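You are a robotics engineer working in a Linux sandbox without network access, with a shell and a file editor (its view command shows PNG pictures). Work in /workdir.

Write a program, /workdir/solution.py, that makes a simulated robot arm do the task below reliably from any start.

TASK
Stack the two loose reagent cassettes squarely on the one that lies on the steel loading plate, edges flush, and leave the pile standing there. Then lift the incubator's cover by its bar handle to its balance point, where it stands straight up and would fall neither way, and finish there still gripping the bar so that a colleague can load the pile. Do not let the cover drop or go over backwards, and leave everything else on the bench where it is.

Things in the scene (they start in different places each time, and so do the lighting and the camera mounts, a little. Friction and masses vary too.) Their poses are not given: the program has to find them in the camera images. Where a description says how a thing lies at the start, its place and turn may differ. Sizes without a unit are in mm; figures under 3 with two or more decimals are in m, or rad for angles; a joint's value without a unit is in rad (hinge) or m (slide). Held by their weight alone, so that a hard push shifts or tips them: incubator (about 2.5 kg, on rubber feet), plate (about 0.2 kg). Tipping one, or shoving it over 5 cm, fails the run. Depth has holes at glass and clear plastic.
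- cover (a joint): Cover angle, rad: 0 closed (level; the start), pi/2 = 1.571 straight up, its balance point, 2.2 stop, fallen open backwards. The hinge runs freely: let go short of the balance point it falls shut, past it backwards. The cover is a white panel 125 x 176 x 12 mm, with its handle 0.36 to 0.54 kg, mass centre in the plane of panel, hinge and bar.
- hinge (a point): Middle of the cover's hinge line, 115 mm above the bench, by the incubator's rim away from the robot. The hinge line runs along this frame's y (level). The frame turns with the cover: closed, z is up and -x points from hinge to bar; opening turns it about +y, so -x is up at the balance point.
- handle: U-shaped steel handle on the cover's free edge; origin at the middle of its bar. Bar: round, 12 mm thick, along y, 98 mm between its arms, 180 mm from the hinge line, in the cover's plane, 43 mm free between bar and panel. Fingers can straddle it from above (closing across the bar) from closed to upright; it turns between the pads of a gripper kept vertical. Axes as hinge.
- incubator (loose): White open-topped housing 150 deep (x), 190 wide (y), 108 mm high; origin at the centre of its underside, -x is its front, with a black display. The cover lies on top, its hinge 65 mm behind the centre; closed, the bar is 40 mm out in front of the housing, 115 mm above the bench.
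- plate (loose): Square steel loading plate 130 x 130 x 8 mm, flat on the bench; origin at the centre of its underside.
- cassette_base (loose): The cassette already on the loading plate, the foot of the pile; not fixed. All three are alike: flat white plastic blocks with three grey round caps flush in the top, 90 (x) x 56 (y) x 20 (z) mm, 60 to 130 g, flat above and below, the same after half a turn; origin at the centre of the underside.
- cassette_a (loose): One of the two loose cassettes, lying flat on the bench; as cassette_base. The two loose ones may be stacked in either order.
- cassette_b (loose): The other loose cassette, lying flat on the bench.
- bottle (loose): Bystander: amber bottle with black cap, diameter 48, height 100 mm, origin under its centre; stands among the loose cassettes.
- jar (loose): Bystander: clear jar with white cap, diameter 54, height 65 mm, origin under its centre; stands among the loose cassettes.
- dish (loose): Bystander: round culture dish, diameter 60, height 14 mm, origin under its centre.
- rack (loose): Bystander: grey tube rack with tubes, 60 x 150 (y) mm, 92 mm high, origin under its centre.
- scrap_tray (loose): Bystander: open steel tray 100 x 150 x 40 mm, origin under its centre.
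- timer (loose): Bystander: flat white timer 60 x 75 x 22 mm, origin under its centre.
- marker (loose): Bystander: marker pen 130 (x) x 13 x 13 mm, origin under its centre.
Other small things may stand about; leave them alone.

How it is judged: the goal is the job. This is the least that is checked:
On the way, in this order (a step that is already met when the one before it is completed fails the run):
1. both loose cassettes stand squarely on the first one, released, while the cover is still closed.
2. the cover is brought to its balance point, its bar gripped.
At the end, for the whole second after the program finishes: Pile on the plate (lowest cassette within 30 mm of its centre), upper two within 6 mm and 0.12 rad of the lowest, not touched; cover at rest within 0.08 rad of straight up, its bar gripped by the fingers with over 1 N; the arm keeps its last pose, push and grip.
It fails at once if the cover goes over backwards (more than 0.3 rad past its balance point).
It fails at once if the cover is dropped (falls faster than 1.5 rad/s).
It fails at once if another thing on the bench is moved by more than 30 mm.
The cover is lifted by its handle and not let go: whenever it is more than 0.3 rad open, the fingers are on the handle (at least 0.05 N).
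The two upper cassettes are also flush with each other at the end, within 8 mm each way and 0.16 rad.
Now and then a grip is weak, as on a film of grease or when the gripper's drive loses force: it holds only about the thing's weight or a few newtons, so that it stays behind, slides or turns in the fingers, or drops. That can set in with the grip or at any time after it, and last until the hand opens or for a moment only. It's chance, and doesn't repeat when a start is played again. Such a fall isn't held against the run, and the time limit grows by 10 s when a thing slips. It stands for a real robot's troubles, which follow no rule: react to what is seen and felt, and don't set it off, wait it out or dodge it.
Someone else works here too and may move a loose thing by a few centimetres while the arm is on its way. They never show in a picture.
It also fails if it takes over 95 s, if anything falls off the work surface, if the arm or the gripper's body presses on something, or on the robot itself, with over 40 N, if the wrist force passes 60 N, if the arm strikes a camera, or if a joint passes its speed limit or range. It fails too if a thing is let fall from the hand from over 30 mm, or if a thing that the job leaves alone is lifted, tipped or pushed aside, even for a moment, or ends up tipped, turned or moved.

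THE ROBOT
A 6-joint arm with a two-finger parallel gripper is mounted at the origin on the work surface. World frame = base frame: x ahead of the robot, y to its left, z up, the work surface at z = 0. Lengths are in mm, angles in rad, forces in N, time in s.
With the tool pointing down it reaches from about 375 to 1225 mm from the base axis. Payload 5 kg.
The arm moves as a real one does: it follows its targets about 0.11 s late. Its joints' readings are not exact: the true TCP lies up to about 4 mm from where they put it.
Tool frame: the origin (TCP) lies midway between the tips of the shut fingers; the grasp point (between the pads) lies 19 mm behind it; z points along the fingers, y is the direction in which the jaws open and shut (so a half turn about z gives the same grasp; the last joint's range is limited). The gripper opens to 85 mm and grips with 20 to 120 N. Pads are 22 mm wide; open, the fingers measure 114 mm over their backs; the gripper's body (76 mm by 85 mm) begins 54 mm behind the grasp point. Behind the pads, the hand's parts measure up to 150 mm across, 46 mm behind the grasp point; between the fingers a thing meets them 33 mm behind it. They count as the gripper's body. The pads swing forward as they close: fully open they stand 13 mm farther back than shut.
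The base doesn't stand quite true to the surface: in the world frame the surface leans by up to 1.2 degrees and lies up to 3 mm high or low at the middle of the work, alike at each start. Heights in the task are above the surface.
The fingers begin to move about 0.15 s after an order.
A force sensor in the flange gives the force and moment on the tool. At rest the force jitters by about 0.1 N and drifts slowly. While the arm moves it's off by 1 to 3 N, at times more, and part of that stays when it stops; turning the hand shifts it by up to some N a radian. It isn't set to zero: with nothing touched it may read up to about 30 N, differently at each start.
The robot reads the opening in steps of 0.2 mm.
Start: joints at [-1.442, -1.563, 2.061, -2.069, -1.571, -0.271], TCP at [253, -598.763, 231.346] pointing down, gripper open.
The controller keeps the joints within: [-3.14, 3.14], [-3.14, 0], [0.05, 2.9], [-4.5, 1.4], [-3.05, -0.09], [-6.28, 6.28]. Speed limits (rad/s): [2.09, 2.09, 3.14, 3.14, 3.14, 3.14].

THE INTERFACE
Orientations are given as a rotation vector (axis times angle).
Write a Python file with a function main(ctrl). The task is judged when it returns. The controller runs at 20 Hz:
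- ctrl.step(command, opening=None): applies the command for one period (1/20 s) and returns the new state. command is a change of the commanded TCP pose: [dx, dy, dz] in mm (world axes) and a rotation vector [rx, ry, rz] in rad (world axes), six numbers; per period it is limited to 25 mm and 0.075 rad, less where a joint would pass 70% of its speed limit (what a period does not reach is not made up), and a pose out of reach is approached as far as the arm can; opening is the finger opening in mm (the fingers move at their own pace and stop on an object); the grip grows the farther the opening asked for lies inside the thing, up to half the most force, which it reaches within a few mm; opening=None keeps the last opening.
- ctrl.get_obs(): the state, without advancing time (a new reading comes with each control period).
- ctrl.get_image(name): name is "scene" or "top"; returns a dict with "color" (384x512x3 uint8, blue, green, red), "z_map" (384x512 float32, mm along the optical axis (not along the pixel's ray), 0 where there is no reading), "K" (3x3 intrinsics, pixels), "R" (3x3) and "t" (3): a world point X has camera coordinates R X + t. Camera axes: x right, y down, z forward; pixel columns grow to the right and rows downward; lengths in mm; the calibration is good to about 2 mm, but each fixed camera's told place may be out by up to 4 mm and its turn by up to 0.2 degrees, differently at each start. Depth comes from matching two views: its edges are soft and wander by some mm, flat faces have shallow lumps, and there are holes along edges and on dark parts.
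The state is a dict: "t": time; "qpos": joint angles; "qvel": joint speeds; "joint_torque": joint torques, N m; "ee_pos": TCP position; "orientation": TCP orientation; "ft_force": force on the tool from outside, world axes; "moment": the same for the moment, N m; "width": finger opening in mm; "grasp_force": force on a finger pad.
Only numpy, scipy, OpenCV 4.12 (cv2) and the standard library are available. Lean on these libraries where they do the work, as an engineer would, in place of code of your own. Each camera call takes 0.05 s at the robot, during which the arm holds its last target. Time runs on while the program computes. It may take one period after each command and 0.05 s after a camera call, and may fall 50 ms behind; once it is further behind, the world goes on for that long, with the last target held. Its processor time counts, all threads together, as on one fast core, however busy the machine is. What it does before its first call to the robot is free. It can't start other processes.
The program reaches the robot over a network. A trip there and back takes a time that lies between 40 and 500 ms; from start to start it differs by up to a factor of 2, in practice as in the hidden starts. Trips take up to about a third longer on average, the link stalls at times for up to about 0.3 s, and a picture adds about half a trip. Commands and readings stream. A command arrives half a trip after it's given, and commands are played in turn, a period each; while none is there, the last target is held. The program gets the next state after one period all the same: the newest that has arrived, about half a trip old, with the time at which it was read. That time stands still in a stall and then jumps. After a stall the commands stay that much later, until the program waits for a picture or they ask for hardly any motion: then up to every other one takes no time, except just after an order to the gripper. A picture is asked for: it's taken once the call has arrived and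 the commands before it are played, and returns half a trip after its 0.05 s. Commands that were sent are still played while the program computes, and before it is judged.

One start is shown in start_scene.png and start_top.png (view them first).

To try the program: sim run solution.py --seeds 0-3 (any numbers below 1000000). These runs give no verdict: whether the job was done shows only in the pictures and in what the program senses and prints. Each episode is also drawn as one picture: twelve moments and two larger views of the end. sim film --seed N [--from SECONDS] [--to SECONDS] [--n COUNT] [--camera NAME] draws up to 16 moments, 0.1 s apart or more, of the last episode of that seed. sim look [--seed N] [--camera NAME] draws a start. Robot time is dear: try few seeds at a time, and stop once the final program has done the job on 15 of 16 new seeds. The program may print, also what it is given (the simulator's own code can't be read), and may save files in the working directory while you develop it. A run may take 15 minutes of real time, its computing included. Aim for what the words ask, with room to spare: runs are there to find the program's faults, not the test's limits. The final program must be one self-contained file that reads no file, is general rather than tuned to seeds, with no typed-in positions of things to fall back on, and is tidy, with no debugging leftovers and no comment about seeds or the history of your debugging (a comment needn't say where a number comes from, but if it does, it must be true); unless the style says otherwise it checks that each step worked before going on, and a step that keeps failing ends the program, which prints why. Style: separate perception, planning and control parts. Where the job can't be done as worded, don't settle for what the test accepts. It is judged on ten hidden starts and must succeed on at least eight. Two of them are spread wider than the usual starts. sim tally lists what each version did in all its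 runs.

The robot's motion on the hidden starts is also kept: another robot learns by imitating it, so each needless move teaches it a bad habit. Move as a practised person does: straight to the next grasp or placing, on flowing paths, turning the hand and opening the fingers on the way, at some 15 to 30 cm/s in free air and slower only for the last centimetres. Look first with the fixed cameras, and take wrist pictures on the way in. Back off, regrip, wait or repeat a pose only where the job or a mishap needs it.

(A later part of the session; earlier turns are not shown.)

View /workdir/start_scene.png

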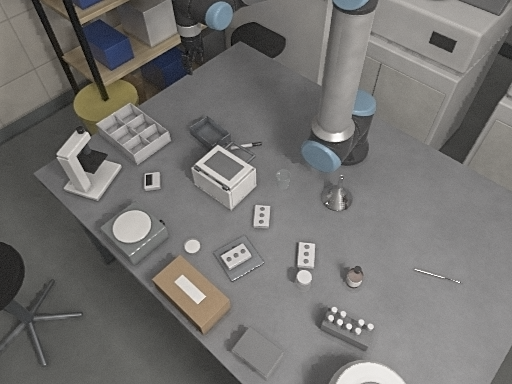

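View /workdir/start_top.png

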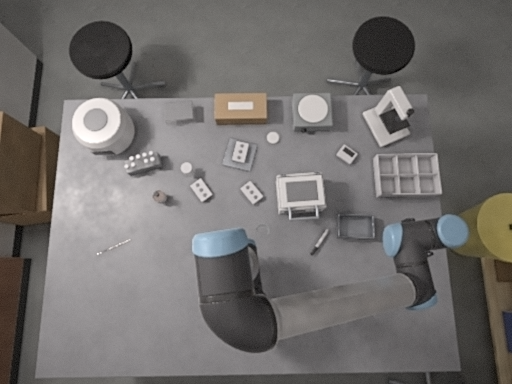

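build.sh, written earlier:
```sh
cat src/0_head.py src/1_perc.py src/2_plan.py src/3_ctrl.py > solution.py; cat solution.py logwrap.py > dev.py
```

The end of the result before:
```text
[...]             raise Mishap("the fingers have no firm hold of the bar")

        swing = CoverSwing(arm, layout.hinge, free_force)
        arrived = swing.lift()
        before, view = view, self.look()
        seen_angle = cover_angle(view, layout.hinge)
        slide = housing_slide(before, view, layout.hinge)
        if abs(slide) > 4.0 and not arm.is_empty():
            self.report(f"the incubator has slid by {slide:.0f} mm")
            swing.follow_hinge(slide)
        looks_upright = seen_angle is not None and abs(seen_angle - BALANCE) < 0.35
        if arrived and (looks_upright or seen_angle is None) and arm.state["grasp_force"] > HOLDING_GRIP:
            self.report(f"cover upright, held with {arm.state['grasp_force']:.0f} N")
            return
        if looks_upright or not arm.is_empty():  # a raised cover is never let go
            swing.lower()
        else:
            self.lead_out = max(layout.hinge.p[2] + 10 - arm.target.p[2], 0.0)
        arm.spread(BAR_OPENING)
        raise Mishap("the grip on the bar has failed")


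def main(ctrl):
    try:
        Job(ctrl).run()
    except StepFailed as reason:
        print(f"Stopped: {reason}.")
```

```bash
cd /workdir && sh build.sh && wc -l solution.py && cat solution.py | sed -n 1,700p
```

```bash
cd /workdir && cat solution.py | sed -n 700,1400p
```

```text
1296 solution.py
"""Stack two reagent cassettes on a third, then hold the incubator's cover upright.

Perception finds things by their outlines in the fixed cameras, planning chooses
grasps and paths that clear the rest of the bench, and control plays them and checks
each step. Lengths are in mm, angles in rad, forces in N. Everything is expressed in
the bench frame: z = 0 on the surface, x and y as the scene camera sees them.
"""
from dataclasses import dataclass
from itertools import product

import cv2
import numpy as np
from scipy.interpolate import BPoly
from scipy.optimize import least_squares
from scipy.spatial.transform import Rotation

cv2.setNumThreads(1)

# The things
CASSETTE_LENGTH, CASSETTE_WIDTH, CASSETTE_HEIGHT = 90.0, 56.0, 20.0
CAP_PITCH, CAP_RADIUS = 28.0, 8.5
PLATE_SIZE, PLATE_HEIGHT = 130.0, 8.0
HOUSING_SIZE = (150.0, 190.0)
PANEL_SIZE, WINDOW_SIZE, PANEL_TOP = (125.0, 176.0), (85.0, 130.0), 121.0
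WINDOW_TO_HINGE, HINGE_HEIGHT = 68.0, 115.0
BAR_REACH, BAR_THICKNESS, HANDLE_WIDTH = 180.0, 12.0, 122.0
BALANCE = np.pi / 2
BENCH_MAX_OFFSET = 3.0  # of the surface from the world's z = 0, at the middle of the work

# The robot
PERIOD = 0.05
INNER_REACH, OUTER_REACH = 375.0, 1225.0
WRIST_RADIUS, WRIST_SPAN = 44.3, (195.0, 320.0)  # round part, distances behind the TCP
LAST_JOINT_EASY = 2.4  # beyond this a further half turn could reach its limit

UP = np.array([0.0, 0.0, 1.0])


class StepFailed(Exception):
    """A step cannot be done; the message says why."""


@dataclass(frozen=True, eq=False)
class Pose:
    """A frame: origin p and axes R (columns)."""
    p: np.ndarray
    R: np.ndarray

    @staticmethod
    def of(x=0.0, y=0.0, z=0.0, yaw=0.0, pitch=0.0, roll=0.0):
        turn = Rotation.from_euler("ZYX", [yaw, pitch, roll])
        return Pose(np.array([x, y, z], float), turn.as_matrix())

    def __matmul__(self, other):
        return Pose(self.place(other.p), self.R @ other.R)

    def inverse(self):
        return Pose(-self.p @ self.R, self.R.T)

    def place(self, local_points):
        return local_points @ self.R.T + self.p

    def local(self, points):
        return (points - self.p) @ self.R

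    def moved(self, shift):
        return Pose(self.p + shift, self.R)

    def turn_to(self, other):
        return Rotation.from_matrix(other.R @ self.R.T).as_rotvec()

    def angle_to(self, other):
        return np.linalg.norm(self.turn_to(other))

    @property
    def yaw(self):
        return np.arctan2(self.R[1, 0], self.R[0, 0])

    @property
    def tilt(self):
        return np.arccos(min(abs(self.R[2, 2]), 1.0))


HALF_TURN = Pose.of(yaw=np.pi)


def misfit(a, b):
    """Level distance and angle between two things that look alike after half a turn."""
    angle = (a.yaw - b.yaw + np.pi / 2) % np.pi - np.pi / 2
    return np.linalg.norm((a.p - b.p)[:2]), abs(angle)


def rectangle_points(length, width, step):
    """Points that fill a rectangle about the origin of the plane z = 0."""
    xs, ys = (np.linspace(-s / 2, s / 2, int(s / step) + 2) for s in (length, width))
    return np.stack(np.meshgrid(xs, ys, [0.0]), -1).reshape(-1, 3)


# ======================================================================================
# Perception
# ======================================================================================

def unproject(K, depth):
    """Camera coordinates of every pixel."""
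    rows, cols = np.indices(depth.shape, dtype=np.float32, sparse=True)
    (fx, _, cx), (_, fy, cy) = K[:2].tolist()
    return np.dstack([(cols - cx) / fx * depth, (rows - cy) / fy * depth, depth])


def fit_plane(points):
    """(a, b, c) of z = a x + b y + c, disregarding outliers."""
    design = np.c_[points[:, :2], np.ones(len(points))]
    keep = np.ones(len(points), bool)
    for _ in range(6):
        plane = np.linalg.lstsq(design[keep], points[keep, 2], rcond=None)[0]
        error = np.abs(points[:, 2] - design @ plane)
        keep = error <= 3.3 * np.median(error[keep])
    return plane


def plane_frame(plane, about):
    """The frame that lies in a plane and keeps the x and y of the point `about`."""
    a, b, c = plane
    R = Rotation.from_rotvec([b, -a, 0.0]).as_matrix()
    anchor = np.array([about[0], about[1], 0.0])
    return Pose(anchor + UP * (a * about[0] + b * about[1] + c) - R @ anchor, R)


def measure_bench(images):
    """The bench frame in the world frame: the best estimate, and as each camera has it."""
    planes, middles = {}, []
    for name, image in images.items():
        depth = image["z_map"]
        points = unproject(image["K"], depth)[::3, ::3][depth[::3, ::3] > 0]
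        points = (points - image["t"]) @ image["R"]
        radius = np.hypot(points[:, 0], points[:, 1])
        ahead = (radius > INNER_REACH) & (points[:, 0] > np.abs(points[:, 1]) / 2)
        points = points[ahead & (np.abs(points[:, 2]) < 30)]
        planes[name] = fit_plane(points)
        middles.append(points.mean(0))
    middle = np.mean(middles, 0)
    plane = np.mean(list(planes.values()), 0)
    height = plane @ [middle[0], middle[1], 1.0]
    plane[2] += np.clip(height, -BENCH_MAX_OFFSET, BENCH_MAX_OFFSET) - height
    return plane_frame(plane, middle), {n: plane_frame(p, middle) for n, p in planes.items()}


class View:
    """One picture, addressed by points of the bench frame."""

    def __init__(self, image, bench):
        self.K = image["K"]
        self.camera = (Pose(image["t"], image["R"]) @ bench).inverse()
        self.grey = cv2.cvtColor(image["color"].astype(np.float32), cv2.COLOR_BGR2GRAY)
        self.depth = cv2.medianBlur(image["z_map"], 3)

    def sample(self, picture, points, interpolation):
        """Values of a picture at an (n, m, 3) array of points."""
        pixels = (self.camera.local(points) @ self.K.T).astype(np.float32)
        return cv2.remap(picture, pixels[..., :2] / pixels[..., 2:], None, interpolation)

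    def brightness(self, points):
        return self.sample(self.grey, points, cv2.INTER_CUBIC)

    def gap(self, points):
        """How far behind the points the seen surface lies; NaN where there is no depth."""
        depth = self.sample(self.depth, points, cv2.INTER_NEAREST)
        return np.where(depth > 0, depth - self.camera.local(points)[..., 2], np.nan)

    def surface(self, points):
        """The seen surface on the lines of sight through the points."""
        stretch = self.gap(points[None])[0] / self.camera.local(points)[:, 2]
        found = points + (points - self.camera.p) * stretch[:, None]
        return found[np.isfinite(stretch)]

    def cloud(self):
        return self.camera.place(unproject(self.K, self.depth))

    def patches(self, low, high, min_pixels):
        """The points of each patch within reach that lies between two heights."""
        cloud = self.cloud()
        radius = np.hypot(cloud[..., 0], cloud[..., 1])
        mask = (cloud[..., 2] > low) & (cloud[..., 2] < high) & (self.depth > 0)
        mask &= (radius > INNER_REACH - 50) & (radius < OUTER_REACH)
        mask = cv2.morphologyEx(mask.astype(np.uint8), cv2.MORPH_OPEN, np.ones((6, 6)))
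        _, labels, stats, _ = cv2.connectedComponentsWithStats(mask)
        for label in np.flatnonzero(stats[1:, cv2.CC_STAT_AREA] >= min_pixels) + 1:
            yield cloud[labels == label].astype(float)

    def onto(self, pose, plane):
        """The pose in another plane that looks like the given one."""
        ends = pose.place(np.array([[0.0, 0.0, 0.0], [10.0, 0.0, 0.0]]))
        ends, eye = plane.local(ends), plane.local(self.camera.p)
        origin, ahead = ends - (ends - eye) * ends[:, 2:] / (ends - eye)[:, 2:]
        return plane @ Pose.of(*origin, yaw=np.arctan2(*(ahead - origin)[1::-1]))


MIN_SCORE, CLEAR_SCORE = 0.12, 0.3
NO_TURN, YAW, PITCH, ANY_TURN = (0, 0, 0), (1, 0, 0), (0, 1, 0), (1, 1, 1)


class Outline:
    """The edges of a flat white face with grey marks on it, as points with normals
    that lead from white to dark."""
    CELL = 3.0
    BLOOM = (-1.5, 2.0)  # by how much the marks may look smaller as the white spills over
    YAWS = np.linspace(0, np.pi, 30, endpoint=False)

    def __init__(self, size, thickness, marks):
        self.thickness = thickness
        border = self.box(size)
        self.points, self.normals = (np.vstack(parts) for parts in zip(border, *marks))
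        self.is_mark = np.arange(len(self.points)) >= len(border[0])
        self.weights = np.where(self.is_mark, 1.0, 0.5)
        self.weights /= self.weights.sum()
        self.face = rectangle_points(size[0] - 16, size[1] - 16, 4.0)
        self.reach = int(np.hypot(*size) / 2 / self.CELL) + 1
        self.templates = [self.template(yaw) for yaw in self.YAWS]

    @staticmethod
    def box(size, sign=1.0):
        points, normals = [], []
        for axis, side in product((0, 1), (-1.0, 1.0)):
            normal, along = side * np.eye(3)[axis], np.eye(3)[1 - axis]
            half = size[1 - axis] / 2 - 4
            for s in np.linspace(-half, half, int(half / 1.75) + 1):
                points.append(normal * size[axis] / 2 + along * s)
                normals.append(normal * sign)
        return np.array(points), np.array(normals)

    @staticmethod
    def disc(x, radius):
        angles = np.linspace(0, 2 * np.pi, 16, endpoint=False)
        outward = np.c_[np.cos(angles), np.sin(angles), np.zeros_like(angles)]
        return outward * radius + [x, 0.0, 0.0], -outward

    def template(self, yaw):
        turn = Pose.of(yaw=yaw)
        cells = np.rint(turn.place(self.points) / self.CELL).astype(int) + self.reach
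        template = np.zeros((2 * self.reach + 1, 2 * self.reach + 1, 2), np.float32)
        darkening = turn.place(self.normals)[:, :2] * self.weights[:, None]
        np.add.at(template, (cells[:, 1], cells[:, 0]), darkening)
        return template

    def guesses(self, view, plane, radius, count, max_turn=np.pi):
        """The likeliest poses in a plane, near its origin, by matching edge directions."""
        cells = int(radius / self.CELL) + self.reach
        axis = np.arange(-cells, cells + 1) * self.CELL
        grid = plane.place(np.stack(np.meshgrid(axis, axis, [0.0]), -1)[:, :, 0])
        in_plane = (np.abs(view.gap(grid)) < 13).astype(np.uint8)
        in_plane = cv2.morphologyEx(in_plane, cv2.MORPH_OPEN, np.ones((4, 4)))
        in_plane = cv2.dilate(in_plane, np.ones((7, 7)))
        darkness = -np.log(view.brightness(grid).clip(10))
        edges = np.dstack([cv2.Sobel(darkness, -1, 1, 0), cv2.Sobel(darkness, -1, 0, 1)])
        edges *= (in_plane / np.hypot(np.linalg.norm(edges, axis=2), 0.6))[..., None]
        turns = np.flatnonzero(np.minimum(self.YAWS, np.pi - self.YAWS) <= max_turn)
        scores = np.array([cv2.matchTemplate(edges, self.templates[k], cv2.TM_CCORR)
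                           for k in turns])
        best, poses = scores.max(0), []
        for _ in range(count):
            row, col = np.unravel_index(best.argmax(), best.shape)
            if best[row, col] < 0.1:
                break
            yaw = self.YAWS[turns[scores[:, row, col].argmax()]]
            yaw -= np.pi * (yaw > np.pi / 2)
            poses.append(plane @ Pose.of(axis[col + self.reach], axis[row + self.reach], yaw=yaw))
            cv2.circle(best, (int(col), int(row)), 5, 0.0, -1)
        return poses

    def edge_errors(self, view, pose, span):
        """For each point: where along its normal the edge is, how clear, whether in sight."""
        steps = np.arange(-span, span + 0.1, 0.5)
        lines = pose.place(self.points[:, None] + self.normals[:, None] * steps[:, None])
        light = view.brightness(lines)
        fall = (light[:, :-6] - light[:, 6:]) / light.max(1, keepdims=True).clip(10)
        # In shadow or against glare, the border may lead from dark to light instead.
        fall[~self.is_mark & (-fall.min(1) > 2 * fall.max(1))] *= -1
        peak = np.maximum(fall - 0.6 * fall.max(1, keepdims=True), 0) + 1e-9
        errors = peak @ steps[3:-3] / peak.sum(1)
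        inside = (fall.argmax(1) > 0) & (fall.argmax(1) < fall.shape[1] - 1)
        clarity = np.clip((fall.max(1) - 0.02) / 0.08, 0, 1) * inside
        return errors, clarity, ~(view.gap(lines[:, ::4]) < -16).any(1)

    def score(self, view, pose):
        """How well the picture bears a pose out: up to 1, and 0 for no match."""
        errors, clarity, visible = self.edge_errors(view, pose, 5.5)
        found = visible & (clarity > 0.3) & self.is_mark
        if not found.any():
            return 0.0
        errors -= np.median(errors[found]).clip(*self.BLOOM) * self.is_mark
        marks = np.sum(found & (np.abs(errors) < 1.7))
        seen_through = np.mean(view.gap(pose.place(self.face)[None]) > 14)
        enough_marks = max(0.2 * self.is_mark.sum(), 0.6 * np.sum(visible & self.is_mark))
        if marks < enough_marks or seen_through > 0.12:
            return 0.0
        return max(self.weights @ (visible * (1.3 * clarity / (1 + (errors / 1.5) ** 2) - 0.3)), 0.0)

    def fit(self, view, pose, turns=YAW):
        """Slide and turn a pose onto the edges. Returns it and its score."""
        (x, y, _), (nx, ny, _) = self.points.T, self.normals.T
        eye = pose.local(view.camera.p)
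        parallax = -self.normals @ eye / eye[2]  # how far an edge seems to shift as it rises
        side = -parallax * self.thickness
        blurred = ~self.is_mark & (side > 0.8) & (side < 5.0)  # a thin side face merges with the top
        trust = self.weights * np.where(blurred, 0.3, 1.0)
        jacobian = np.c_[nx, ny, self.is_mark, np.c_[x * ny - y * nx, -x * parallax, y * parallax] * turns]
        damping = np.diag([1e-3, 1e-3, 2e-2, 1.0, 2.0, 2.0])
        bloom = 0.0
        for span, scale in ((6.5, 4.0), (6.5, 2.5), (5.5, 1.5), (5.5, 1.2), (5.5, 1.2)):
            errors, clarity, visible = self.edge_errors(view, pose, span)
            errors -= bloom * self.is_mark
            weighted = jacobian.T * (trust * clarity * visible / (1 + (errors / scale) ** 2))
            dx, dy, more, *angles = np.linalg.solve(weighted @ jacobian + damping, weighted @ errors)
            pose, bloom = pose @ Pose.of(dx, dy, 0.0, *angles), np.clip(bloom + more, *self.BLOOM)
        return pose, self.score(view, pose)

    def locate(self, view, expected, radius, max_turn=np.pi):
        """The best match in the plane of the expected pose, near it, and its score.

        A partly hidden face shows its turn poorly, so the expected turn stands unless
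        another fits clearly better."""
        guesses = [expected] + self.guesses(view, expected, radius, 3, max_turn)
        fits = [self.fit(view, guess) for guess in guesses]
        pose, _ = max(fits, key=lambda fit: fit[1])
        fits += [self.fit(view, pose @ Pose.of(yaw=turn)) for turn in (-0.06, 0.06)]
        pose, score = max(fits, key=lambda fit: fit[1])
        unturned, unturned_score = self.fit(view, Pose(pose.p, expected.R), NO_TURN)
        if unturned_score > max(score - 0.08, MIN_SCORE):
            return unturned, unturned_score
< truncated lines 331-412 >
...ctangle_points(CASSETTE_LENGTH + 30, CASSETTE_WIDTH + 50, 4.0)
    heights = view.surface(Pose.of(*pose.p[:2], 10.0, pose.yaw).place(area))[:, 2]
    return heights[heights < 38].mean()


def plate_points(view, base):
    """Where the plate shows around the pile."""
    around = rectangle_points(220.0, 220.0, 4.0)
    side = int(np.sqrt(len(around)))
    grid = Pose.of(*base.p[:2], PLATE_HEIGHT).place(around).reshape(side, side, 3)
    heights = np.nan_to_num(PLATE_HEIGHT - view.gap(grid) * abs(view.camera.R[2, 2]))
    raised = cv2.blur(heights.clip(-6, 12), (5, 5)) > PLATE_HEIGHT * 0.6
    return grid[raised & (np.linalg.norm(around, axis=1) < PLATE_SIZE * 0.85).reshape(side, side)]


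def find_hinge(view):
    """The closed cover's hinge frame, with x leading from the bar to the hinge; or None."""
    for patch in view.patches(PANEL_TOP - 11, PANEL_TOP + 11, 600):
        panel, _ = COVER.locate(view, Pose.of(*np.median(patch, 0)[:2], PANEL_TOP), 30)
        if panel is not None:
            panel, _ = COVER.fit(view, panel)
            if panel.R[:2, 0] @ panel.p[:2] < 0:
                panel = panel @ HALF_TURN
            return panel @ Pose.of(WINDOW_TO_HINGE, z=HINGE_HEIGHT - PANEL_TOP)
    return None


def cover_angle(view, hinge):
    """The cover's rough angle from depth; None if too little of it shows, as when seen edge-on."""
    window = hinge @ Pose.of(-WINDOW_TO_HINGE, z=PANEL_TOP - HINGE_HEIGHT)
    if len(face_points(view, window)) > len(CASSETTE.face) / 2:
        return 0.0
    x, y, z = hinge.local(view.cloud()[view.depth > 0]).T
    reach = np.hypot(x, z)
    panel = (np.abs(y) < PANEL_SIZE[1] / 2) & (z > 30) & (reach > 60) & (reach < 125)
    return np.median(np.arctan2(z, -x)[panel]) if panel.sum() > 100 else None


def housing_slide(before, after, hinge):
    """How far the housing has slid from front to back between two pictures; 0 if unclear."""
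    step, reach = 1.5, 24
    side = np.copysign(HOUSING_SIZE[1] / 2, hinge.local(before.camera.p)[1])
    x, z = np.meshgrid(np.arange(-HOUSING_SIZE[0] - 40, 60, step), np.arange(15 - HINGE_HEIGHT, -15, 3.0))
    wall = hinge.place(np.dstack([x, np.full_like(x, side), z]))
    old, new = (cv2.Sobel(np.log(view.brightness(wall).clip(10)), -1, 1, 0) for view in (before, after))
    likeness = cv2.matchTemplate(new, old[:, reach:-reach], cv2.TM_CCOEFF_NORMED)[0]
    clear = likeness.max() > max(likeness[reach], 0.2) + 0.3
    return (likeness.argmax() - reach) * step if clear else 0.0


def find_held(view, expected):
    """Pose of the cassette in the hand, and whether it sits as it was gripped.

    Between the pads it can only slide, or turn about its short axis."""
    level, level_score = CASSETTE.locate(view, expected, 25, max_turn=0.0)
    starts = [level] if level_score > 0.25 else [
        guess for pitch in (0.0, 0.25, -0.25, 0.5, -0.5)
        for guess in CASSETTE.guesses(view, expected @ Pose.of(pitch=pitch), 25, 1, max_turn=0.0)]
    turned, score = max((CASSETTE.fit(view, start, PITCH) for start in starts),
                        key=lambda fit: fit[1], default=(None, 0.0))
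    is_turned = score > max(level_score + 0.08, MIN_SCORE)
    pose = turned if is_turned else level
    points = [] if pose is None else face_points(view, pose)
    if len(points) < 20:
        return None, False
    slide = np.median(points[:, 2])
    if is_turned or abs(slide) > 6.5:
        return view.onto(pose, pose @ Pose.of(z=slide)), False
    return pose, True


class HandEye:
    """Kalman filter for the level offset between the arm's readings and the scene camera."""
    DRIFT = 0.003  # change of the offset per distance travelled

    def __init__(self, hand):
        self.covariance, self.last_place = np.eye(2) * 3.5 ** 2, hand.p

    def correction(self, view, hand):
        """What to add to the believed place of the hand, going by its round wrist."""
        self.covariance += np.eye(2) * (self.DRIFT * np.linalg.norm(hand.p - self.last_place)) ** 2
        self.last_place = hand.p
        facing = hand.local(view.camera.p)[:2]
        angle, height = np.meshgrid(np.arctan2(*facing[::-1]) + np.linspace(-0.9, 0.9, 21),
                                    np.linspace(*WRIST_SPAN, 20))
        skin = np.dstack([np.cos(angle) * WRIST_RADIUS, np.sin(angle) * WRIST_RADIUS, height])
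        points = hand.local(view.surface(hand.place(skin.reshape(-1, 3))))[:, :2]
        points = points[np.abs(np.linalg.norm(points, axis=1) - WRIST_RADIUS) < 15]
        if len(points) < 150:
            return np.zeros(3)
        axis = least_squares(lambda c: np.linalg.norm(points - c, axis=1) - WRIST_RADIUS,
                             [0.0, 0.0], loss="cauchy", f_scale=2.0).x
        sight = (view.camera.p - hand.p)[:2] / np.linalg.norm((view.camera.p - hand.p)[:2])
        noise = 1.0 ** 2 * np.outer(sight, sight) + 2.0 ** 2 * (np.eye(2) - np.outer(sight, sight))
        gain = self.covariance @ np.linalg.inv(self.covariance + noise)
        self.covariance -= gain @ self.covariance
        return np.append(gain @ hand.R[:2, :2] @ axis, 0.0)


def clutter_points(views, hand):
    """Points of all that stands on the bench, glass included, without the robot."""
    found = []
    for view, other in (views, views[::-1]):
        cloud, valid = view.cloud(), view.depth > 0
        radius, z = np.hypot(cloud[..., 0], cloud[..., 1]), cloud[..., 2]
        at_hand = (np.linalg.norm(cloud[..., :2] - hand.p[:2], axis=2) < 95) & (z > hand.p[2] - 15)
        robot = valid & ((z > 330) | at_hand | ((radius < INNER_REACH - 80) & (z > 110)))
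        free_of_robot = cv2.dilate(robot.astype(np.uint8), np.ones((9, 9))) == 0
        solid = (valid & free_of_robot & (z > 13)).astype(np.uint8)
        solid = cloud[cv2.morphologyEx(solid, cv2.MORPH_OPEN, np.ones((3, 3))) > 0]
        # Glass gives no depth: it may be anywhere along a hole's lines of sight.
        holes = cv2.morphologyEx((~valid).astype(np.uint8), cv2.MORPH_OPEN, np.ones((5, 5))) > 0
        sights = unproject(view.K, np.ones_like(view.depth))[holes & free_of_robot] @ view.camera.R.T
        glass = [view.camera.p + sights * (height - view.camera.p[2]) / sights[:, 2:]
                 for height in np.arange(10.0, 95.0, 8.0)]
        points = np.vstack([solid, *glass])
        points = points[np.hypot(points[:, 0], points[:, 1]) < OUTER_REACH]
        found += [part[~(other.gap(part[None])[0] > 15)]
                  for part in np.array_split(points, len(points) // 30000 + 1)]
    return np.vstack(found)


class Layout:
    """Where everything is. Cassette poses are the centres of their top faces."""

    def __init__(self, images, hand):
        scene_image, top_image = images["scene"], images["top"]
        self.bench, frames = measure_bench(images)
        self.scene_frame = frames["scene"]
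        scene, top = View(scene_image, frames["scene"]), View(top_image, frames["top"])
        self.hinge, hinge_from_top = find_hinge(scene), find_hinge(top)
        if self.hinge is None:
            self.hinge = hinge_from_top
        if self.hinge is None:
            raise StepFailed("the incubator's cover is not to be seen")
        # The cameras disagree by some millimetres, and the truth is likeliest midway.
        disagreement = np.zeros(3) if hinge_from_top is None else self.hinge.p - hinge_from_top.p
        self.scene_error = disagreement / 2
        top = View(top_image, frames["top"] @ Pose.of(*-disagreement))
        self.pile, self.loose = self.first_cassettes(scene, top)
        self.plate = plate_points(scene, self.pile[0])
        self.clutter = self.bystanders(clutter_points((scene, top), self.bench.inverse() @ hand))

    def bystanders(self, points):
        """The points that belong to none of the job's own things, whose shapes are known."""
        own = np.linalg.norm(points - self.pile[0].p, axis=1) < PLATE_SIZE * 0.8
        own &= points[:, 2] < PLATE_HEIGHT + 12
        for pose in self.pile + self.loose:
            x, y, z = pose.local(points).T
            own |= (np.abs(x) < CASSETTE_LENGTH / 2 + 12) & (np.abs(y) < CASSETTE_WIDTH / 2 + 12) & (z < 14)
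        x, y, _ = self.hinge.local(points).T
        own |= (x < 25) & (x > -BAR_REACH - 20) & (np.abs(y) < HOUSING_SIZE[1] / 2 + 15)
        return points[~own]

    @staticmethod
    def first_cassettes(scene, top):
        """The cassette on the plate, and the two loose ones."""
        seen = []
        for view in (scene, top):
            if len(seen) < 3:
                seen += [(view, pose) for pose in find_cassettes(view, [(12, 38)])
                         if all(misfit(pose, known)[0] > 40 for _, known in seen)]
        if len(seen) < 3:
            raise StepFailed(f"only {len(seen)} of the three cassettes are to be seen")
        seen = sorted(seen[:3], key=lambda entry: -plate_evidence(*entry))
        heights = (TOP_HEIGHTS[1], TOP_HEIGHTS[0], TOP_HEIGHTS[0])
        poses = [CASSETTE.fit(view, view.onto(pose, Pose.of(z=z)))[0]
                 for (view, pose), z in zip(seen, heights)]
        return poses[:1], poses[1:]

    def view(self, scene_image):
        return View(scene_image, self.scene_frame)

    def obstacles(self, without=None):
        """Points on the tops of all things, but for one cassette."""
        housing = rectangle_points(*HOUSING_SIZE, 5.0) + [10 - HOUSING_SIZE[0] / 2, 0, 8]
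        handle = rectangle_points(50.0, HANDLE_WIDTH, 5.0) + [19 - BAR_REACH, 0, 6]
        face = rectangle_points(CASSETTE_LENGTH, CASSETTE_WIDTH, 3.0)
        return np.vstack([self.clutter, self.plate, self.hinge.place(np.vstack([housing, handle]))]
                         + [pose.place(face) for pose in self.pile + self.loose if pose is not without])

    def next_level(self):
        """Where the next cassette belongs: square with the foot of the pile."""
        return self.pile[0].moved(UP * CASSETTE_HEIGHT * len(self.pile))

    def is_flush(self, pose):
        """Whether a cassette seen on top of the pile is square with its foot."""
        distance, angle = misfit(pose, self.pile[0])
        return distance < FLUSH_DISTANCE and angle < FLUSH_ANGLE

    def follow_pile(self, view):
        """Keep up with the pile if it has been moved. False if too little of it is in sight.

        A top cassette that has shifted on the one below counts as loose again."""
        top = self.pile[-1]
        now, score = CASSETTE.fit(view, top, NO_TURN)
        if score < 0.75:
            now, score = CASSETTE.locate(view, top, 60, max_turn=0.9)
        if now is None:
            return not has_gone(view, top) and len(face_points(view, top)) > 30
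        if self.is_flush(now):
            if len(self.pile) == 1 and score > 2 * CLEAR_SCORE:
                self.pile[0] = now
            return True
        if score < CLEAR_SCORE:
            return False
        if len(self.pile) > 1 and not has_gone(view, self.pile[-2]):
            self.pile.pop()
            self.loose.append(now)
        else:
            motion = now @ top.inverse()
            self.pile = [motion @ pose for pose in self.pile]
            self.plate = np.vstack([plate_points(view, now), motion.place(self.plate)])
        return True

    def follow_loose(self, view):
        """Keep up with loose cassettes that have been moved."""
        for index, pose in enumerate(self.loose):
            if has_gone(view, pose):
                self.loose[index] = CASSETTE.locate(view, pose, 45, max_turn=0.9)[0] or pose

    def find_stray(self, view):
        """A cassette that is none of the known ones, or None."""
        for pose in find_cassettes(view, ((12, 38), (22, 48), (38, 58), (56, 80)), may_lean=True):
            if not any(same_place(pose, known) for known in self.pile + self.loose):
                return at_rest(view, pose)
        return None


# ======================================================================================
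# Planning
# ======================================================================================
# Hand poses have their origin at the TCP, y along the jaws and z up towards the wrist.

GRIP_DEPTH = 17.0  # TCP below a cassette's top; its sides then end 7 mm below the fingertips
BAR_GRIP_DEPTH = 23.0  # TCP below the middle of the bar
RELEASE_OPENING, BAR_OPENING = 67.0, 32.0
PICK_HOVER, PLACE_HOVER, BAR_HOVER = 60.0, 75.0, 55.0  # where the camera checks the goal


def hand_points(opening):
    """Points on the undersides of the fingers, their links, the gripper's body and the wrist."""
    tips = 57.0 - np.sqrt(57.0 ** 2 - (opening / 2 - 6.0) ** 2)  # the pads swing back as they open
    tip, link = rectangle_points(22.0, 14.5, 6.0), rectangle_points(30.0, 30.0, 7.0)
    parts = [rectangle_points(76.0, 85.0, 9.0) + [0, 0, 73], rectangle_points(38.0, 70.0, 9.0) + [0, 0, 52]]
    parts += [Outline.disc(0.0, WRIST_RADIUS)[0] + UP * height for height in (110, 160, 210, 260)]
    for side in (-1.0, 1.0):
        parts += [tip + [0, side * (opening / 2 + 7.25), tips],
                  tip + [0, side * (opening / 2 + 15.0), tips + 30],
                  link + [0, side * (opening / 2 + 17.5), tips + 44],
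                  link + [0, side * 55.0, 70], link + [0, side * 55.0, 100]]
    return np.vstack(parts)


def load_points(grip):
    """Points on the underside of a cassette that the hand holds at `grip`."""
    return grip.place(rectangle_points(CASSETTE_LENGTH, CASSETTE_WIDTH, 8.0) - UP * CASSETTE_HEIGHT)


class Relief:
    """Height map of the obstacles around some places, grown by a series of margins."""
    CELL = 3.0
    CLOSE_MARGINS = (0, 3, 6, 9, 12, 15)
    TRAVEL_MARGINS = CLOSE_MARGINS + (21, 30)

    def __init__(self, points, places, margins):
        places = np.array(places)[:, :2]
        self.corner = places.min(0) - 190
        shape = ((places.max(0) + 190 - self.corner) / self.CELL).astype(int)
        cells = np.rint((points[:, :2] - self.corner) / self.CELL).astype(int)
        inside = ((cells >= 0) & (cells < shape)).all(1)
        heights = np.full(shape, -100, np.float32)
        np.maximum.at(heights, tuple(cells[inside].T), points[inside, 2].astype(np.float32))
        heights = cv2.morphologyEx(heights, cv2.MORPH_CLOSE, np.ones((3, 3)))
        self.grown = np.array([cv2.dilate(heights, self.disc(margin)) + min(margin, 20) for margin in margins])

    def disc(self, radius):
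        return cv2.getStructuringElement(cv2.MORPH_ELLIPSE, (2 * round(radius / self.CELL) + 1,) * 2)

    def overlap(self, points):
        """For each margin, how far (..., n, 3) points must rise to keep it."""
        cells = np.rint((points[..., :2] - self.corner) / self.CELL).astype(int)
        cells = cells.clip(0, np.array(self.grown.shape[1:]) - 1)
        return (self.grown[:, cells[..., 0], cells[..., 1]] - points[..., 2]).max(-1)


@dataclass(frozen=True)
class Grasp:
    """How to take a cassette: the hand's pose in the cassette's frame, and the opening."""
    hand: Pose
```

```text
    hand: Pose
    opening: float
    half_turn: bool  # whether the cassette goes onto the pile the other way round
    cost: float

    @property
    def fits(self):
        return self.cost < CROWDING[0] + 50


CROWDING = (400.0, 100.0, 30.0, 8.0, 2.0, 0.5, 0.0)  # cost by the number of margins kept
OPENINGS = {76.0: 0.0, 70.0: 4.0, RELEASE_OPENING: 20.0}  # and their costs
GRASP_OPTIONS = sorted(  # cost, shift along the cassette, lean, lift, opening
    (0.2 * abs(shift) + 20 * abs(lean) + 25 * lean ** 2 + 2.5 * lift + OPENINGS[opening],
     shift, lean, lift, opening)
    for shift, lean, lift, opening in product(
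        (0, -10, 10, -20, 20, -28, 28), (0, -0.2, 0.2, -0.4, 0.4, -0.55, 0.55), (0, 4), OPENINGS))


def choose_grasp(cassette, goal, obstacles):
    """The plainest grasp that leaves room for the hand at the cassette and at its goal.

    Next to other things the hand shifts along the cassette, leans away, or opens less."""
    relief = Relief(obstacles, [cassette.p, goal.p], Relief.CLOSE_MARGINS)
    shapes = {opening: hand_points(opening) for opening in (*OPENINGS, CASSETTE_WIDTH)}
    ends = [(goal, False), (goal @ HALF_TURN, True)]
    turn_costs = [3 * cassette.angle_to(end) for end, _ in ends]

    def crowding(pose, opening):
        overlap = relief.overlap(pose.place(shapes[opening]))
        return CROWDING[np.sum(overlap <= 0)] + 10 * max(overlap[0], 0.0)

    best = None
    for cost, shift, lean, lift, opening in GRASP_OPTIONS:
        if best is not None and cost + min(turn_costs) >= best.cost:
            break
        hand = Pose.of(shift, z=lift - GRIP_DEPTH + 9 * abs(lean), pitch=lean)
        if (cassette @ hand).tilt > MAX_LEAN + 0.05:
            continue
        lowest = (cassette @ hand).place(shapes[CASSETTE_WIDTH])[:, 2].min()
        hand = hand.moved(UP * max(5.0 - lowest, 0.0))
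        cost += crowding(cassette @ hand, opening)
        for (end, half_turn), turn_cost in zip(ends, turn_costs):
            total = cost + turn_cost + crowding(end @ hand, RELEASE_OPENING)
            if best is None or total < best.cost:
                best = Grasp(hand, opening, half_turn, total)
    return best


def choose_next(layout, hand):
    """The cassette to take next and its grasp: the highest, else the freer, else the handier."""
    goal = layout.next_level()

    def effort(choice):
        cassette, grasp = choice
        detour = np.linalg.norm(cassette.p - hand.p) - np.linalg.norm(cassette.p - goal.p)
        return -round(cassette.p[2] / 4), grasp.cost > CROWDING[1], detour

    return min(((cassette, choose_grasp(cassette, goal, layout.obstacles(without=cassette)))
                for cassette in layout.loose), key=effort)


def choose_parking(spots, held, grip, obstacles):
    """Of the places that cassettes were taken from, the one with most room to put one back."""
    relief = Relief(obstacles, [spot.p for spot in spots], Relief.CLOSE_MARGINS)
    shape = np.vstack([hand_points(RELEASE_OPENING), load_points(grip)])

    def effort(spot):
        overlap = relief.overlap((spot @ grip.inverse()).place(shape))
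        return CROWDING[np.sum(overlap <= 0)] + 3 * held.angle_to(spot)

    return min(spots + [spot @ HALF_TURN for spot in spots], key=effort)


def nearer_way_round(goal, hand, last_joint):
    """The goal or its half turn, whichever the wrist reaches with less turning."""
    swing = np.arctan2(goal.p[1], goal.p[0]) - np.arctan2(hand.p[1], hand.p[0])

    def effort(pose):
        turn = hand.turn_to(pose)[2]
        return abs(turn) + 3 * max(abs(last_joint + swing - turn) - LAST_JOINT_EASY, 0.0)

    return min((goal, goal @ HALF_TURN), key=effort)


class Path:
    """A line of positions with one turn of the hand spread over it, and its timing."""
    SPEED, ACCELERATION = 280.0, 750.0
    TURN_LEVER = 200.0  # a turn of 1 rad takes as long as this much travel

    def __init__(self, start, goal, positions, turned):
        self.start, self.turn = start, start.turn_to(goal)
        course = np.c_[positions, turned * np.linalg.norm(self.turn) * self.TURN_LEVER]
        lengths = np.linalg.norm(np.diff(course, axis=0), axis=1)
        self.along = np.r_[0.0, np.cumsum(lengths + 1e-6)]
        self.positions, self.turned, self.length = positions, turned, self.along[-1]

    def points(self, along):
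        return np.stack([np.interp(along, self.along, axis) for axis in self.positions.T], -1)

    def at(self, along):
        turn = Rotation.from_rotvec(self.turn * np.interp(along, self.along, self.turned))
        return Pose(self.points(along), turn.as_matrix() @ self.start.R)

    def schedule(self, arrival_speed=SPEED):
        """Distance along the path for each period: gentle in bends and at both ends."""
        length = self.length
        along, step = np.linspace(0, length, int(length / 2) + 5, retstep=True)
        bend = np.linalg.norm(np.gradient(np.gradient(self.points(along), step, axis=0), step, axis=0), axis=1)
        limit = np.minimum(self.SPEED, np.sqrt(1.5 * self.ACCELERATION / bend.clip(1e-6, 0.2)))
        limit = np.minimum(limit, arrival_speed + 7.0 * (length - along))
        limit[[0, -1]] = 0.0
        gain = 2 * self.ACCELERATION * np.abs(along - along[:, None])
        speed = np.sqrt((limit ** 2 + gain).min(1))
        times = np.r_[0.0, np.cumsum(2 * step / (speed[1:] + speed[:-1]))]
        ticks = np.interp(np.arange(-2, times[-1] / PERIOD + 4) * PERIOD, times, along)
        return np.convolve(ticks, np.ones(4) / 4, "valid")


def straight_path(start, goal):
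    return Path(start, goal, np.array([start.p, goal.p]), np.array([0.0, 1.0]))


def ground_track(first, last, share):
    """A straight line seen from above, bowed outwards where it would come too near the base."""
    line = first[:2] + np.outer(share, (last - first)[:2])
    radius, bow = np.linalg.norm(line, axis=1), 4 * share * (1 - share)
    lacking = (min(INNER_REACH + 40, radius[0], radius[-1]) - radius)[1:-1] / bow[1:-1]
    return line + np.outer(bow * max(lacking.max(), 0.0), line[radius.argmin()] / radius.min())


def lowest_heights(swept, relief, distance, first_z, last_z):
    """How high a shape must be at each distance along its track to clear everything."""
    overlap, remaining = relief.overlap(swept), distance[-1] - distance
    # Near its ends a path cannot keep more margin than the ends themselves have.
    margin = np.minimum(np.sum(overlap[:, 0] <= first_z) + distance // 14,
                        np.sum(overlap[:, -1] <= last_z) + remaining // 14) - 1
    over_obstacles = overlap[margin.clip(0, len(overlap) - 1).astype(int), np.arange(len(distance))]
    over_flat_things = np.minimum.reduce(
        [30.0 - swept[..., 2].min(1), first_z + 2 * distance, last_z + 2 * remaining])
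    return np.maximum(over_obstacles, over_flat_things)


BEZIER = BPoly(np.eye(6)[:, None, :], [0, 1])(np.linspace(0, 1, 81)).T
ARCH_SIDES = [(height, height * crown) for height in np.arange(0, 250, 20.0) for crown in (1.0, 0.5)]
ARCHES = np.array([(*rise, *fall[::-1], ease)  # heights of the inner control points, and roundness
                   for rise, fall, ease in product(ARCH_SIDES, ARCH_SIDES, (0.35, 0.15, 0.0))])


def arch_path(start, goal, shape, obstacles, lead_out=0.0, lead_in=None):
    """The shortest smooth arch that carries `shape` (points in the hand's frame) over the obstacles.

    It first rises straight by `lead_out`, and at last comes down the vector `lead_in`."""
    first, last = start.p + UP * lead_out, goal.p if lead_in is None else goal.p + lead_in
    share, turn = np.linspace(0, 1, 61), start.turn_to(goal)
    track = ground_track(first, last, share)
    axes = Rotation.from_rotvec(np.outer(share, turn)).as_matrix() @ start.R
    swept = shape @ axes.transpose(0, 2, 1) + np.c_[track, 0 * share][:, None]
    extent = np.linalg.norm(track[-1] - track[0]) + 60 * np.linalg.norm(turn)
    relief = Relief(obstacles, track, Relief.TRAVEL_MARGINS)
    needed = lowest_heights(swept, relief, share * extent, first[2], last[2])

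    ease, rounding = ARCHES[:, 4:], min(0.15 * extent, 30.0)
    progress = (ease * [0, 0, 1, -1, 0, 0] + [0, 0, 0, 1, 1, 1]) @ BEZIER
    lifts = ARCHES[:, :4] + rounding * np.repeat([lead_out > 0, True], 2)
    heights = (np.pad(lifts, ((0, 0), (1, 1))) + np.repeat([first[2], last[2]], 3)) @ BEZIER
    intrusion = (np.interp(progress, share, needed) - heights)[:, 4:-4].max(1).clip(0)
    length = np.hypot(np.diff(progress) * extent, np.diff(heights)).sum(1)
    best = np.argmin(length + 100 * intrusion - 0.15 * extent * ease[:, 0])
    x, y = (np.interp(progress[best], share, axis) for axis in track.T)
    return Path(start, goal, np.vstack([start.p, np.c_[x, y, heights[best]], goal.p]),
                np.r_[0.0, progress[best], 1.0])


def bar_grasp(hinge):
    return hinge @ Pose.of(-BAR_REACH, z=-BAR_GRIP_DEPTH, yaw=np.pi / 2)


def swing_schedule(start, goal):
    """Cover angles for each period of an even swing with soft ends."""
    speed, ramp = 0.7, 0.7
    duration = abs(goal - start) / speed + ramp
    times = np.arange(PERIOD / 2, duration, PERIOD)
    rate = np.sin(np.minimum(np.minimum(times, duration - times) / ramp, 1.0) * np.pi / 2) ** 2
    return start + (goal - start) * np.cumsum(rate) / rate.sum()


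# ======================================================================================
# Control
# ======================================================================================

TOOL_TO_HAND = Pose.of(roll=np.pi)
LIGHT_SQUEEZE, HARD_SQUEEZE = 1.0, 5.0  # how far inside a thing the opening is ordered
FIRM_GRIP, HOLDING_GRIP, NO_GRIP = 9.0, 1.2, 0.05
TOUCH_FORCE = 3.5
BRAKING = np.cumsum([0.8, 0.6, 0.4, 0.2])  # in steps of the last speed
MAX_MISHAPS = 7


class Mishap(Exception):
    """A step went wrong and can be tried again."""


def hand_in_world(state):
    axes = Rotation.from_rotvec(state["orientation"]).as_matrix()
    return Pose(np.asarray(state["ee_pos"]), axes) @ TOOL_TO_HAND


class Arm:
    """Plays motions given in the bench frame and keeps the newest state."""

    def __init__(self, ctrl, bench):
        self.ctrl, self.bench, self.offset = ctrl, bench, np.zeros(3)
        self.state = ctrl.get_obs()
        self.target, self.opening = self.hand, self.state["width"]
        self.load_width = None  # of the thing in the hand
        self.grip_faltered = False

    @property
    def hand(self):
        return (self.bench.inverse() @ hand_in_world(self.state)).moved(self.offset)

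    @property
    def force(self):
        return self.state["ft_force"] @ self.bench.R

    def is_empty(self):
        return self.state["grasp_force"] < NO_GRIP

    def lag(self):
        """How far the hand is from its target, a turn counted at a lever of 100 mm."""
        hand = self.hand
        return np.linalg.norm(hand.p - self.target.p) + 100 * hand.angle_to(self.target)

    def recalibrate(self, correction):
        self.offset = self.offset + correction
        self.target = self.target.moved(correction)

    def step(self, pose=None, opening=None):
        """One period towards a pose. A grip that is felt to weaken is tightened."""
        pose = pose or self.target
        if opening is not None and opening > self.opening:
            self.load_width = None
        if self.load_width and self.state["grasp_force"] < FIRM_GRIP:
            self.grip_faltered, opening = True, self.load_width - HARD_SQUEEZE
        if opening == self.opening:
            opening = None
        shift, turn = pose.p - self.target.p, self.target.turn_to(pose)
        self.state = self.ctrl.step(np.r_[self.bench.R @ shift, self.bench.R @ turn], opening=opening)
        self.target, self.opening = pose, self.opening if opening is None else opening

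    def hold(self, seconds, until=lambda: False):
        """Stand still until a condition holds. False if the time runs out first."""
        for _ in range(round(seconds / PERIOD)):
            if until():
                return True
            self.step()
        return until()

    def follow(self, path, arrival_speed=Path.SPEED, opening=None, open_after=0.0, alarm=lambda: False):
        """Play a path, setting the fingers on the way. On an alarm, brake and return False."""
        done, open_after = 0.0, min(open_after, path.length - 1)
        for along in path.schedule(arrival_speed):
            if alarm():
                for braking in done + (along - done) * BRAKING:
                    self.step(path.at(braking))
                return False
            self.step(path.at(along), opening if along >= open_after else None)
            done = along
        return True

    def picture(self):
        """A scene picture of the arm at rest."""
        for _ in range(2):
            image = self.ctrl.get_image("scene")
            self.state = self.ctrl.get_obs()
            if self.lag() < 3.5:
                break
            if not self.hold(1.0, lambda: self.lag() < 2.0):
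                self.target = self.hand  # the controller has cut a command short
        return image

    def grip(self, width):
        """Close on a thing of the given width, a second time if the grip is weak.

        True once it is firmly held; otherwise the fingers are open again."""
        def firm():
            return self.state["grasp_force"] > FIRM_GRIP + 2 and abs(self.state["width"] - width) < 2.0

        wide, goal = self.opening, width - LIGHT_SQUEEZE
        for _ in range(2):
            while self.opening > goal:
                pace = np.clip(0.45 * (self.opening - width), 1.5, 6.0)  # slower near the thing
                self.step(opening=max(self.opening - pace, goal))
            self.hold(1.5, lambda: firm() or self.state["width"] < width + 0.3)
            if self.hold(0.4, firm):
                self.load_width, self.grip_faltered = width, False
                return True
            missed = self.is_empty()
            self.spread(wide)
            if missed:
                break
        return False

    def spread(self, opening):
        self.step(opening=opening)
        if not self.hold(1.5, lambda: self.state["width"] > opening - 3.0):
            raise StepFailed("the fingers do not open")

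    def feel_down(self, depth, free_force):
        """Sink until the load rests on something, by `depth` at most.

        Readings come late, so the target stays close to the last one: that bounds the push."""
        floor, lead = self.target.p[2] - depth, min(0.5 + 0.1 * depth, 1.2)
        for _ in range(round((2.0 + depth / 2.0) / PERIOD)):
            if self.force[2] - free_force[2] > TOUCH_FORCE or self.hand.p[2] < floor + 0.3:
                return
            lowest = max(floor, self.hand.p[2] - lead, self.target.p[2] - lead / 3)
            self.step(self.target.moved(UP * min(lowest - self.target.p[2], 0.0)))


class CoverSwing:
    """Swings the gripped bar about the hinge, giving way where the hinge pushes back."""
    STIFFNESS = np.array([7.0, 12.0])  # N/mm, away from the hinge and along it
    DEAD_BAND = (np.array([-2.0, -4.0]), np.array([1.0, 4.0]))
    ROLL = BAR_THICKNESS / 2  # mm/rad: unless pulled, the bar rolls towards the fingertips

    def __init__(self, arm, hinge, free_force):
        self.arm, self.axes, self.free_force, self.start = arm, hinge.R, free_force, arm.target
        self.angle, self.rolled, self.give = 0.0, 0.0, np.zeros(2)
        self.sent = [(self.start.p, self.angle, self.give)]

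    def directions(self, angle):
        return np.array([[-np.cos(angle), 0.0, np.sin(angle)], [0.0, 1.0, 0.0]]) @ self.axes.T

    def push(self, angle):
        return self.directions(angle) @ (self.arm.force - self.free_force)

    def step(self, angle, opening=None):
        # The reading is old: correct the command that it answers to, not the newest one.
        hand = self.arm.hand.p
        _, angle_then, give_then = min(self.sent[:-26:-1], key=lambda sent: np.linalg.norm(sent[0] - hand))
        push = self.push(angle_then)
        wanted = give_then + (push - push.clip(*self.DEAD_BAND)) / self.STIFFNESS
        wanted = wanted.clip(-BAR_GRIP_DEPTH, BAR_GRIP_DEPTH)
        self.give = self.give + (0.3 * (wanted - self.give)).clip(-0.6, 0.6)
        self.rolled += np.interp(push[0], [-4.0, 0.0], [0.0, self.ROLL]) * max(angle - self.angle, 0.0)
        self.angle = angle
        arc = BAR_REACH * (self.directions(angle)[0] - self.directions(0.0)[0])
        self.arm.step(self.start.moved(arc + self.give @ self.directions(angle) + UP * self.rolled), opening)
        self.sent.append((self.arm.target.p, angle, self.give))

    def in_trouble(self):
        return self.arm.is_empty() or np.linalg.norm(self.arm.force - self.free_force) > 21.0

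    def relax(self):
        """Stay at this angle until the readings have caught up and the strain has gone."""
        for _ in range(round(2.5 / PERIOD)):
            if self.arm.lag() < 2.0 and np.abs(self.push(self.angle)).max() < 8.0:
                return
            self.step(self.angle)

    def lift(self):
        """Swing up to the balance point, pausing if the strain grows. False if the bar is lost."""
        for _ in range(6):
            for angle in swing_schedule(self.angle, BALANCE):
                if self.in_trouble():
                    for braking in np.minimum(self.angle + (angle - self.angle) * BRAKING, BALANCE):
                        self.step(braking)
                    break
                # The grip stays light while the bar must turn in it, and tightens as it arrives.
                tight = min(self.arm.opening, BAR_THICKNESS - HARD_SQUEEZE / 2)
                self.step(angle, tight if angle > BALANCE - 0.05 else None)
            self.relax()
            if self.arm.is_empty():
                return False
            if self.angle > BALANCE - 0.005:
                return True
        return False

    def follow_hinge(self, slide):
        """Bring the bar over a hinge that has slid from front to back."""
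        start = self.start
        for share in np.sin(np.linspace(0, np.pi / 2, 6 + int(abs(slide) / 2))) ** 2:
            self.start = start.moved(self.axes[:, 0] * slide * share)
            self.step(self.angle)
        self.relax()

    def lower(self):
        """Close the cover. The bar has moved between the pads, so the end is found by feel."""
        sunk = 1.1 * self.ROLL * self.angle + (BAR_GRIP_DEPTH if self.arm.grip_faltered else 6.0)
        for angle in swing_schedule(self.angle, min((sunk - self.rolled) / BAR_REACH, self.angle)):
            self.step(angle)
        self.arm.feel_down(self.arm.target.p[2] - self.start.p[2] + 12.0, self.free_force)


class Job:
    """The steps of the job, each checked before the next begins."""

    def __init__(self, ctrl):
        images = {name: ctrl.get_image(name) for name in ("top", "scene")}
        self.layout = Layout(images, hand_in_world(ctrl.get_obs()))
        self.arm = Arm(ctrl, self.layout.bench)
        self.arm.recalibrate(self.layout.scene_error)
        self.hand_eye = HandEye(self.arm.target)
        self.lead_out = 0.0  # how far the hand must rise before it is clear of what it let go
        self.vacated = []  # places on the bench that cassettes were taken from

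    def run(self):
        for _ in range(MAX_MISHAPS):
            try:
                while len(self.layout.pile) < 3:
                    self.place(*self.pick())
                self.raise_cover()
                return
            except Mishap as mishap:
                self.report(mishap)
        raise StepFailed(f"{MAX_MISHAPS} mishaps in one job")

    def report(self, news):
        print(f"{self.arm.state['t']:.1f} s: {news}")

    # ---- Moving and looking

    def way_round(self, goal):
        return nearer_way_round(goal, self.arm.target, self.arm.state["qpos"][5])

    def travel(self, goal, opening, lead_in=None):
        """Take the empty hand to a goal, slowly at last if it has a lead-in."""
        arm = self.arm
        shape = np.vstack([hand_points(arm.opening), hand_points(opening)])
        path = arch_path(arm.target, self.way_round(goal), shape, self.layout.obstacles(),
                         self.lead_out, lead_in)
        arm.follow(path, Path.SPEED if lead_in is None else 45.0, opening, open_after=2 * self.lead_out)
        self.lead_out = 0.0

    def carry(self, goal, grip, lead_in=None):
        """Bring the held cassette to a goal, watching that it stays in the hand."""
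        arm = self.arm
        shape = np.vstack([hand_points(CASSETTE_WIDTH), load_points(grip)])
        path = arch_path(arm.target, goal @ grip.inverse(), shape, self.layout.obstacles(),
                         min(self.lead_out, 5.0), lead_in)
        self.lead_out = 0.0
        if not arm.follow(path, Path.SPEED if lead_in is None else 12.0, alarm=arm.is_empty):
            raise Mishap("the cassette has slipped out of the hand")

    def rise(self, distance):
        if distance > 1.0:
            self.arm.follow(straight_path(self.arm.target, self.arm.target.moved(UP * distance)))
        self.lead_out = 0.0

    def look(self):
        """Take a picture; it also tells where the hand and the loose cassettes now are."""
        view = self.layout.view(self.arm.picture())
        self.arm.recalibrate(self.hand_eye.correction(view, self.arm.hand))
        self.layout.follow_loose(view)
        return view

    def look_for(self, what, find):
        """Look until `find` succeeds, lifting the hand out of the way if it does not."""
        for lift in (0.0, 70.0, 110.0):
            self.rise(lift)
            view = self.look()
            found = find(view)
            if found:
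                return found, view
            self.report(f"{what} is out of sight")
        raise StepFailed(f"{what} is not to be found")

    # ---- The pile

    def approach_cassette(self):
        """Go to a loose cassette, finding any lost one first. Returns its pose as seen from there."""
        arm, layout = self.arm, self.layout
        if len(layout.pile) + len(layout.loose) < 3:
            arm.step(opening=max(arm.opening, RELEASE_OPENING))
            self.rise(max(PICK_HOVER - arm.target.p[2], PICK_HOVER * (self.lead_out > 0)))
            layout.loose.append(self.look_for("the lost cassette", layout.find_stray)[0])
        cassette, grasp = choose_next(layout, arm.target)
        self.travel((cassette @ grasp.hand).moved(UP * PICK_HOVER), grasp.opening)
        layout.loose.remove(cassette)
        return self.look_for("the cassette", lambda view: (
            CASSETTE.locate(view, cassette, 60, max_turn=0.9)[0] or layout.find_stray(view)))

    def pick(self):
        """Take a loose cassette. Returns where it lay and how it sits in the hand."""
        arm, layout = self.arm, self.layout
        cassette, view = self.approach_cassette()
        levels = len(layout.pile)
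        layout.follow_pile(view)
        if len(layout.pile) < levels:
            layout.loose.append(cassette)
            raise Mishap("the pile no longer stands square")
        grasp = choose_grasp(cassette, layout.next_level(), layout.obstacles())
        if not grasp.fits:
            raise StepFailed("there is no room for the fingers beside the cassette")
        self.travel(cassette @ grasp.hand, grasp.opening, lead_in=cassette.R[:, 2] * (GRIP_DEPTH + 12))
        self.lead_out = GRIP_DEPTH
        if np.isclose(cassette.p[2], CASSETTE_HEIGHT):
            self.vacated.append(cassette)
        if not arm.grip(CASSETTE_WIDTH):
            raise Mishap("the fingers have no firm hold of the cassette")
        # The closing pads centre the cassette between them; otherwise it stays as it lay.
        seen = arm.hand.inverse() @ (cassette @ HALF_TURN if grasp.half_turn else cassette)
        return cassette, seen.moved([0.0, -seen.p[1], 0.0])

    def set_down(self, goal, grip, doubt):
        """Lower the held cassette to its goal, by feel for the last `doubt` mm, and let go.

        Returns a picture taken as the fingers open."""
        arm = self.arm
        free_force = arm.force
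        self.carry(goal.moved(UP * doubt), grip, lead_in=UP * 15.0)
        arm.feel_down(2 * doubt + 3.0, free_force)
        arm.step(opening=RELEASE_OPENING)
        arm.hold(0.25)
        view = self.look()
        if arm.state["width"] < RELEASE_OPENING - 3.0:
            arm.spread(RELEASE_OPENING)
        self.lead_out = GRIP_DEPTH
        return view

    def place(self, origin, grip):
        """Put the held cassette on the pile and check that it is flush."""
        arm, layout = self.arm, self.layout
        levels = len(layout.pile)
        self.carry(layout.next_level().moved(UP * PLACE_HOVER), grip)

        # Pile and cassette are measured in one picture, so the camera's errors cancel.
        _, view = self.look_for("the pile", lambda view: arm.is_empty() or layout.follow_pile(view))
        if arm.is_empty():
            raise Mishap("the cassette has slipped out of the hand")
        held, as_gripped = find_held(view, arm.hand @ grip)
        if held is None or len(layout.pile) < levels:
            spot = choose_parking(self.vacated, arm.hand @ grip, grip, layout.obstacles())
            self.set_down(spot, grip, doubt=20.0 if held is None else 7.0)
            layout.loose.append(spot)
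            raise Mishap("the cassette is askew in the hand" if held is None else "the pile has shifted")
        certain = as_gripped and lies_at_rest(origin) and not arm.grip_faltered
        goal = layout.next_level()
        view = self.set_down(goal, arm.hand.inverse() @ held, doubt=0.6 if certain else 7.0)

        placed, _ = CASSETTE.locate(view, goal, 25, max_turn=0.2)
        if placed is None:
            self.rise(PLACE_HOVER + 30.0)
            placed, _ = CASSETTE.locate(self.look(), goal, 30, max_turn=0.5)
        if placed is None:
            raise Mishap("the cassette has not stayed on the pile")
        distance, angle = misfit(placed, goal)
        if not layout.is_flush(placed):
            layout.loose.append(placed)
            raise Mishap(f"the cassette lies {distance:.1f} mm and {angle:.2f} rad off")
        layout.pile.append(goal)
        self.report(f"cassette stacked, {distance:.1f} mm off")

    # ---- The cover

    def raise_cover(self):
        """Check the pile on the way in, grip the bar, and swing the cover upright."""
        arm, layout = self.arm, self.layout
        self.travel(bar_grasp(layout.hinge).moved(UP * BAR_HOVER), BAR_OPENING)
        layout.hinge, view = self.look_for("the closed cover", find_hinge)
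        if not layout.follow_pile(view) and has_gone(view, layout.pile[-1]):
            layout.pile.pop()
        if len(layout.pile) < 3:
            raise Mishap("the pile no longer stands square")
        free_force = arm.force
        self.travel(bar_grasp(layout.hinge), BAR_OPENING, lead_in=UP * (BAR_GRIP_DEPTH + 15))
        self.lead_out = BAR_GRIP_DEPTH + 10
        if not arm.grip(BAR_THICKNESS):
            raise Mishap("the fingers have no firm hold of the bar")

        swing = CoverSwing(arm, layout.hinge, free_force)
        arrived = swing.lift()
        before, view = view, self.look()
        seen_angle = cover_angle(view, layout.hinge)
        slide = housing_slide(before, view, layout.hinge)
        if abs(slide) > 4.0 and not arm.is_empty():
            self.report(f"the incubator has slid by {slide:.0f} mm")
            swing.follow_hinge(slide)
        looks_upright = seen_angle is not None and abs(seen_angle - BALANCE) < 0.35
        if arrived and (looks_upright or seen_angle is None) and arm.state["grasp_force"] > HOLDING_GRIP:
            self.report(f"cover upright, held with {arm.state['grasp_force']:.0f} N")
            return
        if looks_upright or not arm.is_empty():  # a raised cover is never let go
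            swing.lower()
        else:
            self.lead_out = max(layout.hinge.p[2] + 10 - arm.target.p[2], 0.0)
        arm.spread(BAR_OPENING)
        raise Mishap("the grip on the bar has failed")


def main(ctrl):
    try:
        Job(ctrl).run()
    except StepFailed as reason:
        print(f"Stopped: {reason}.")
```

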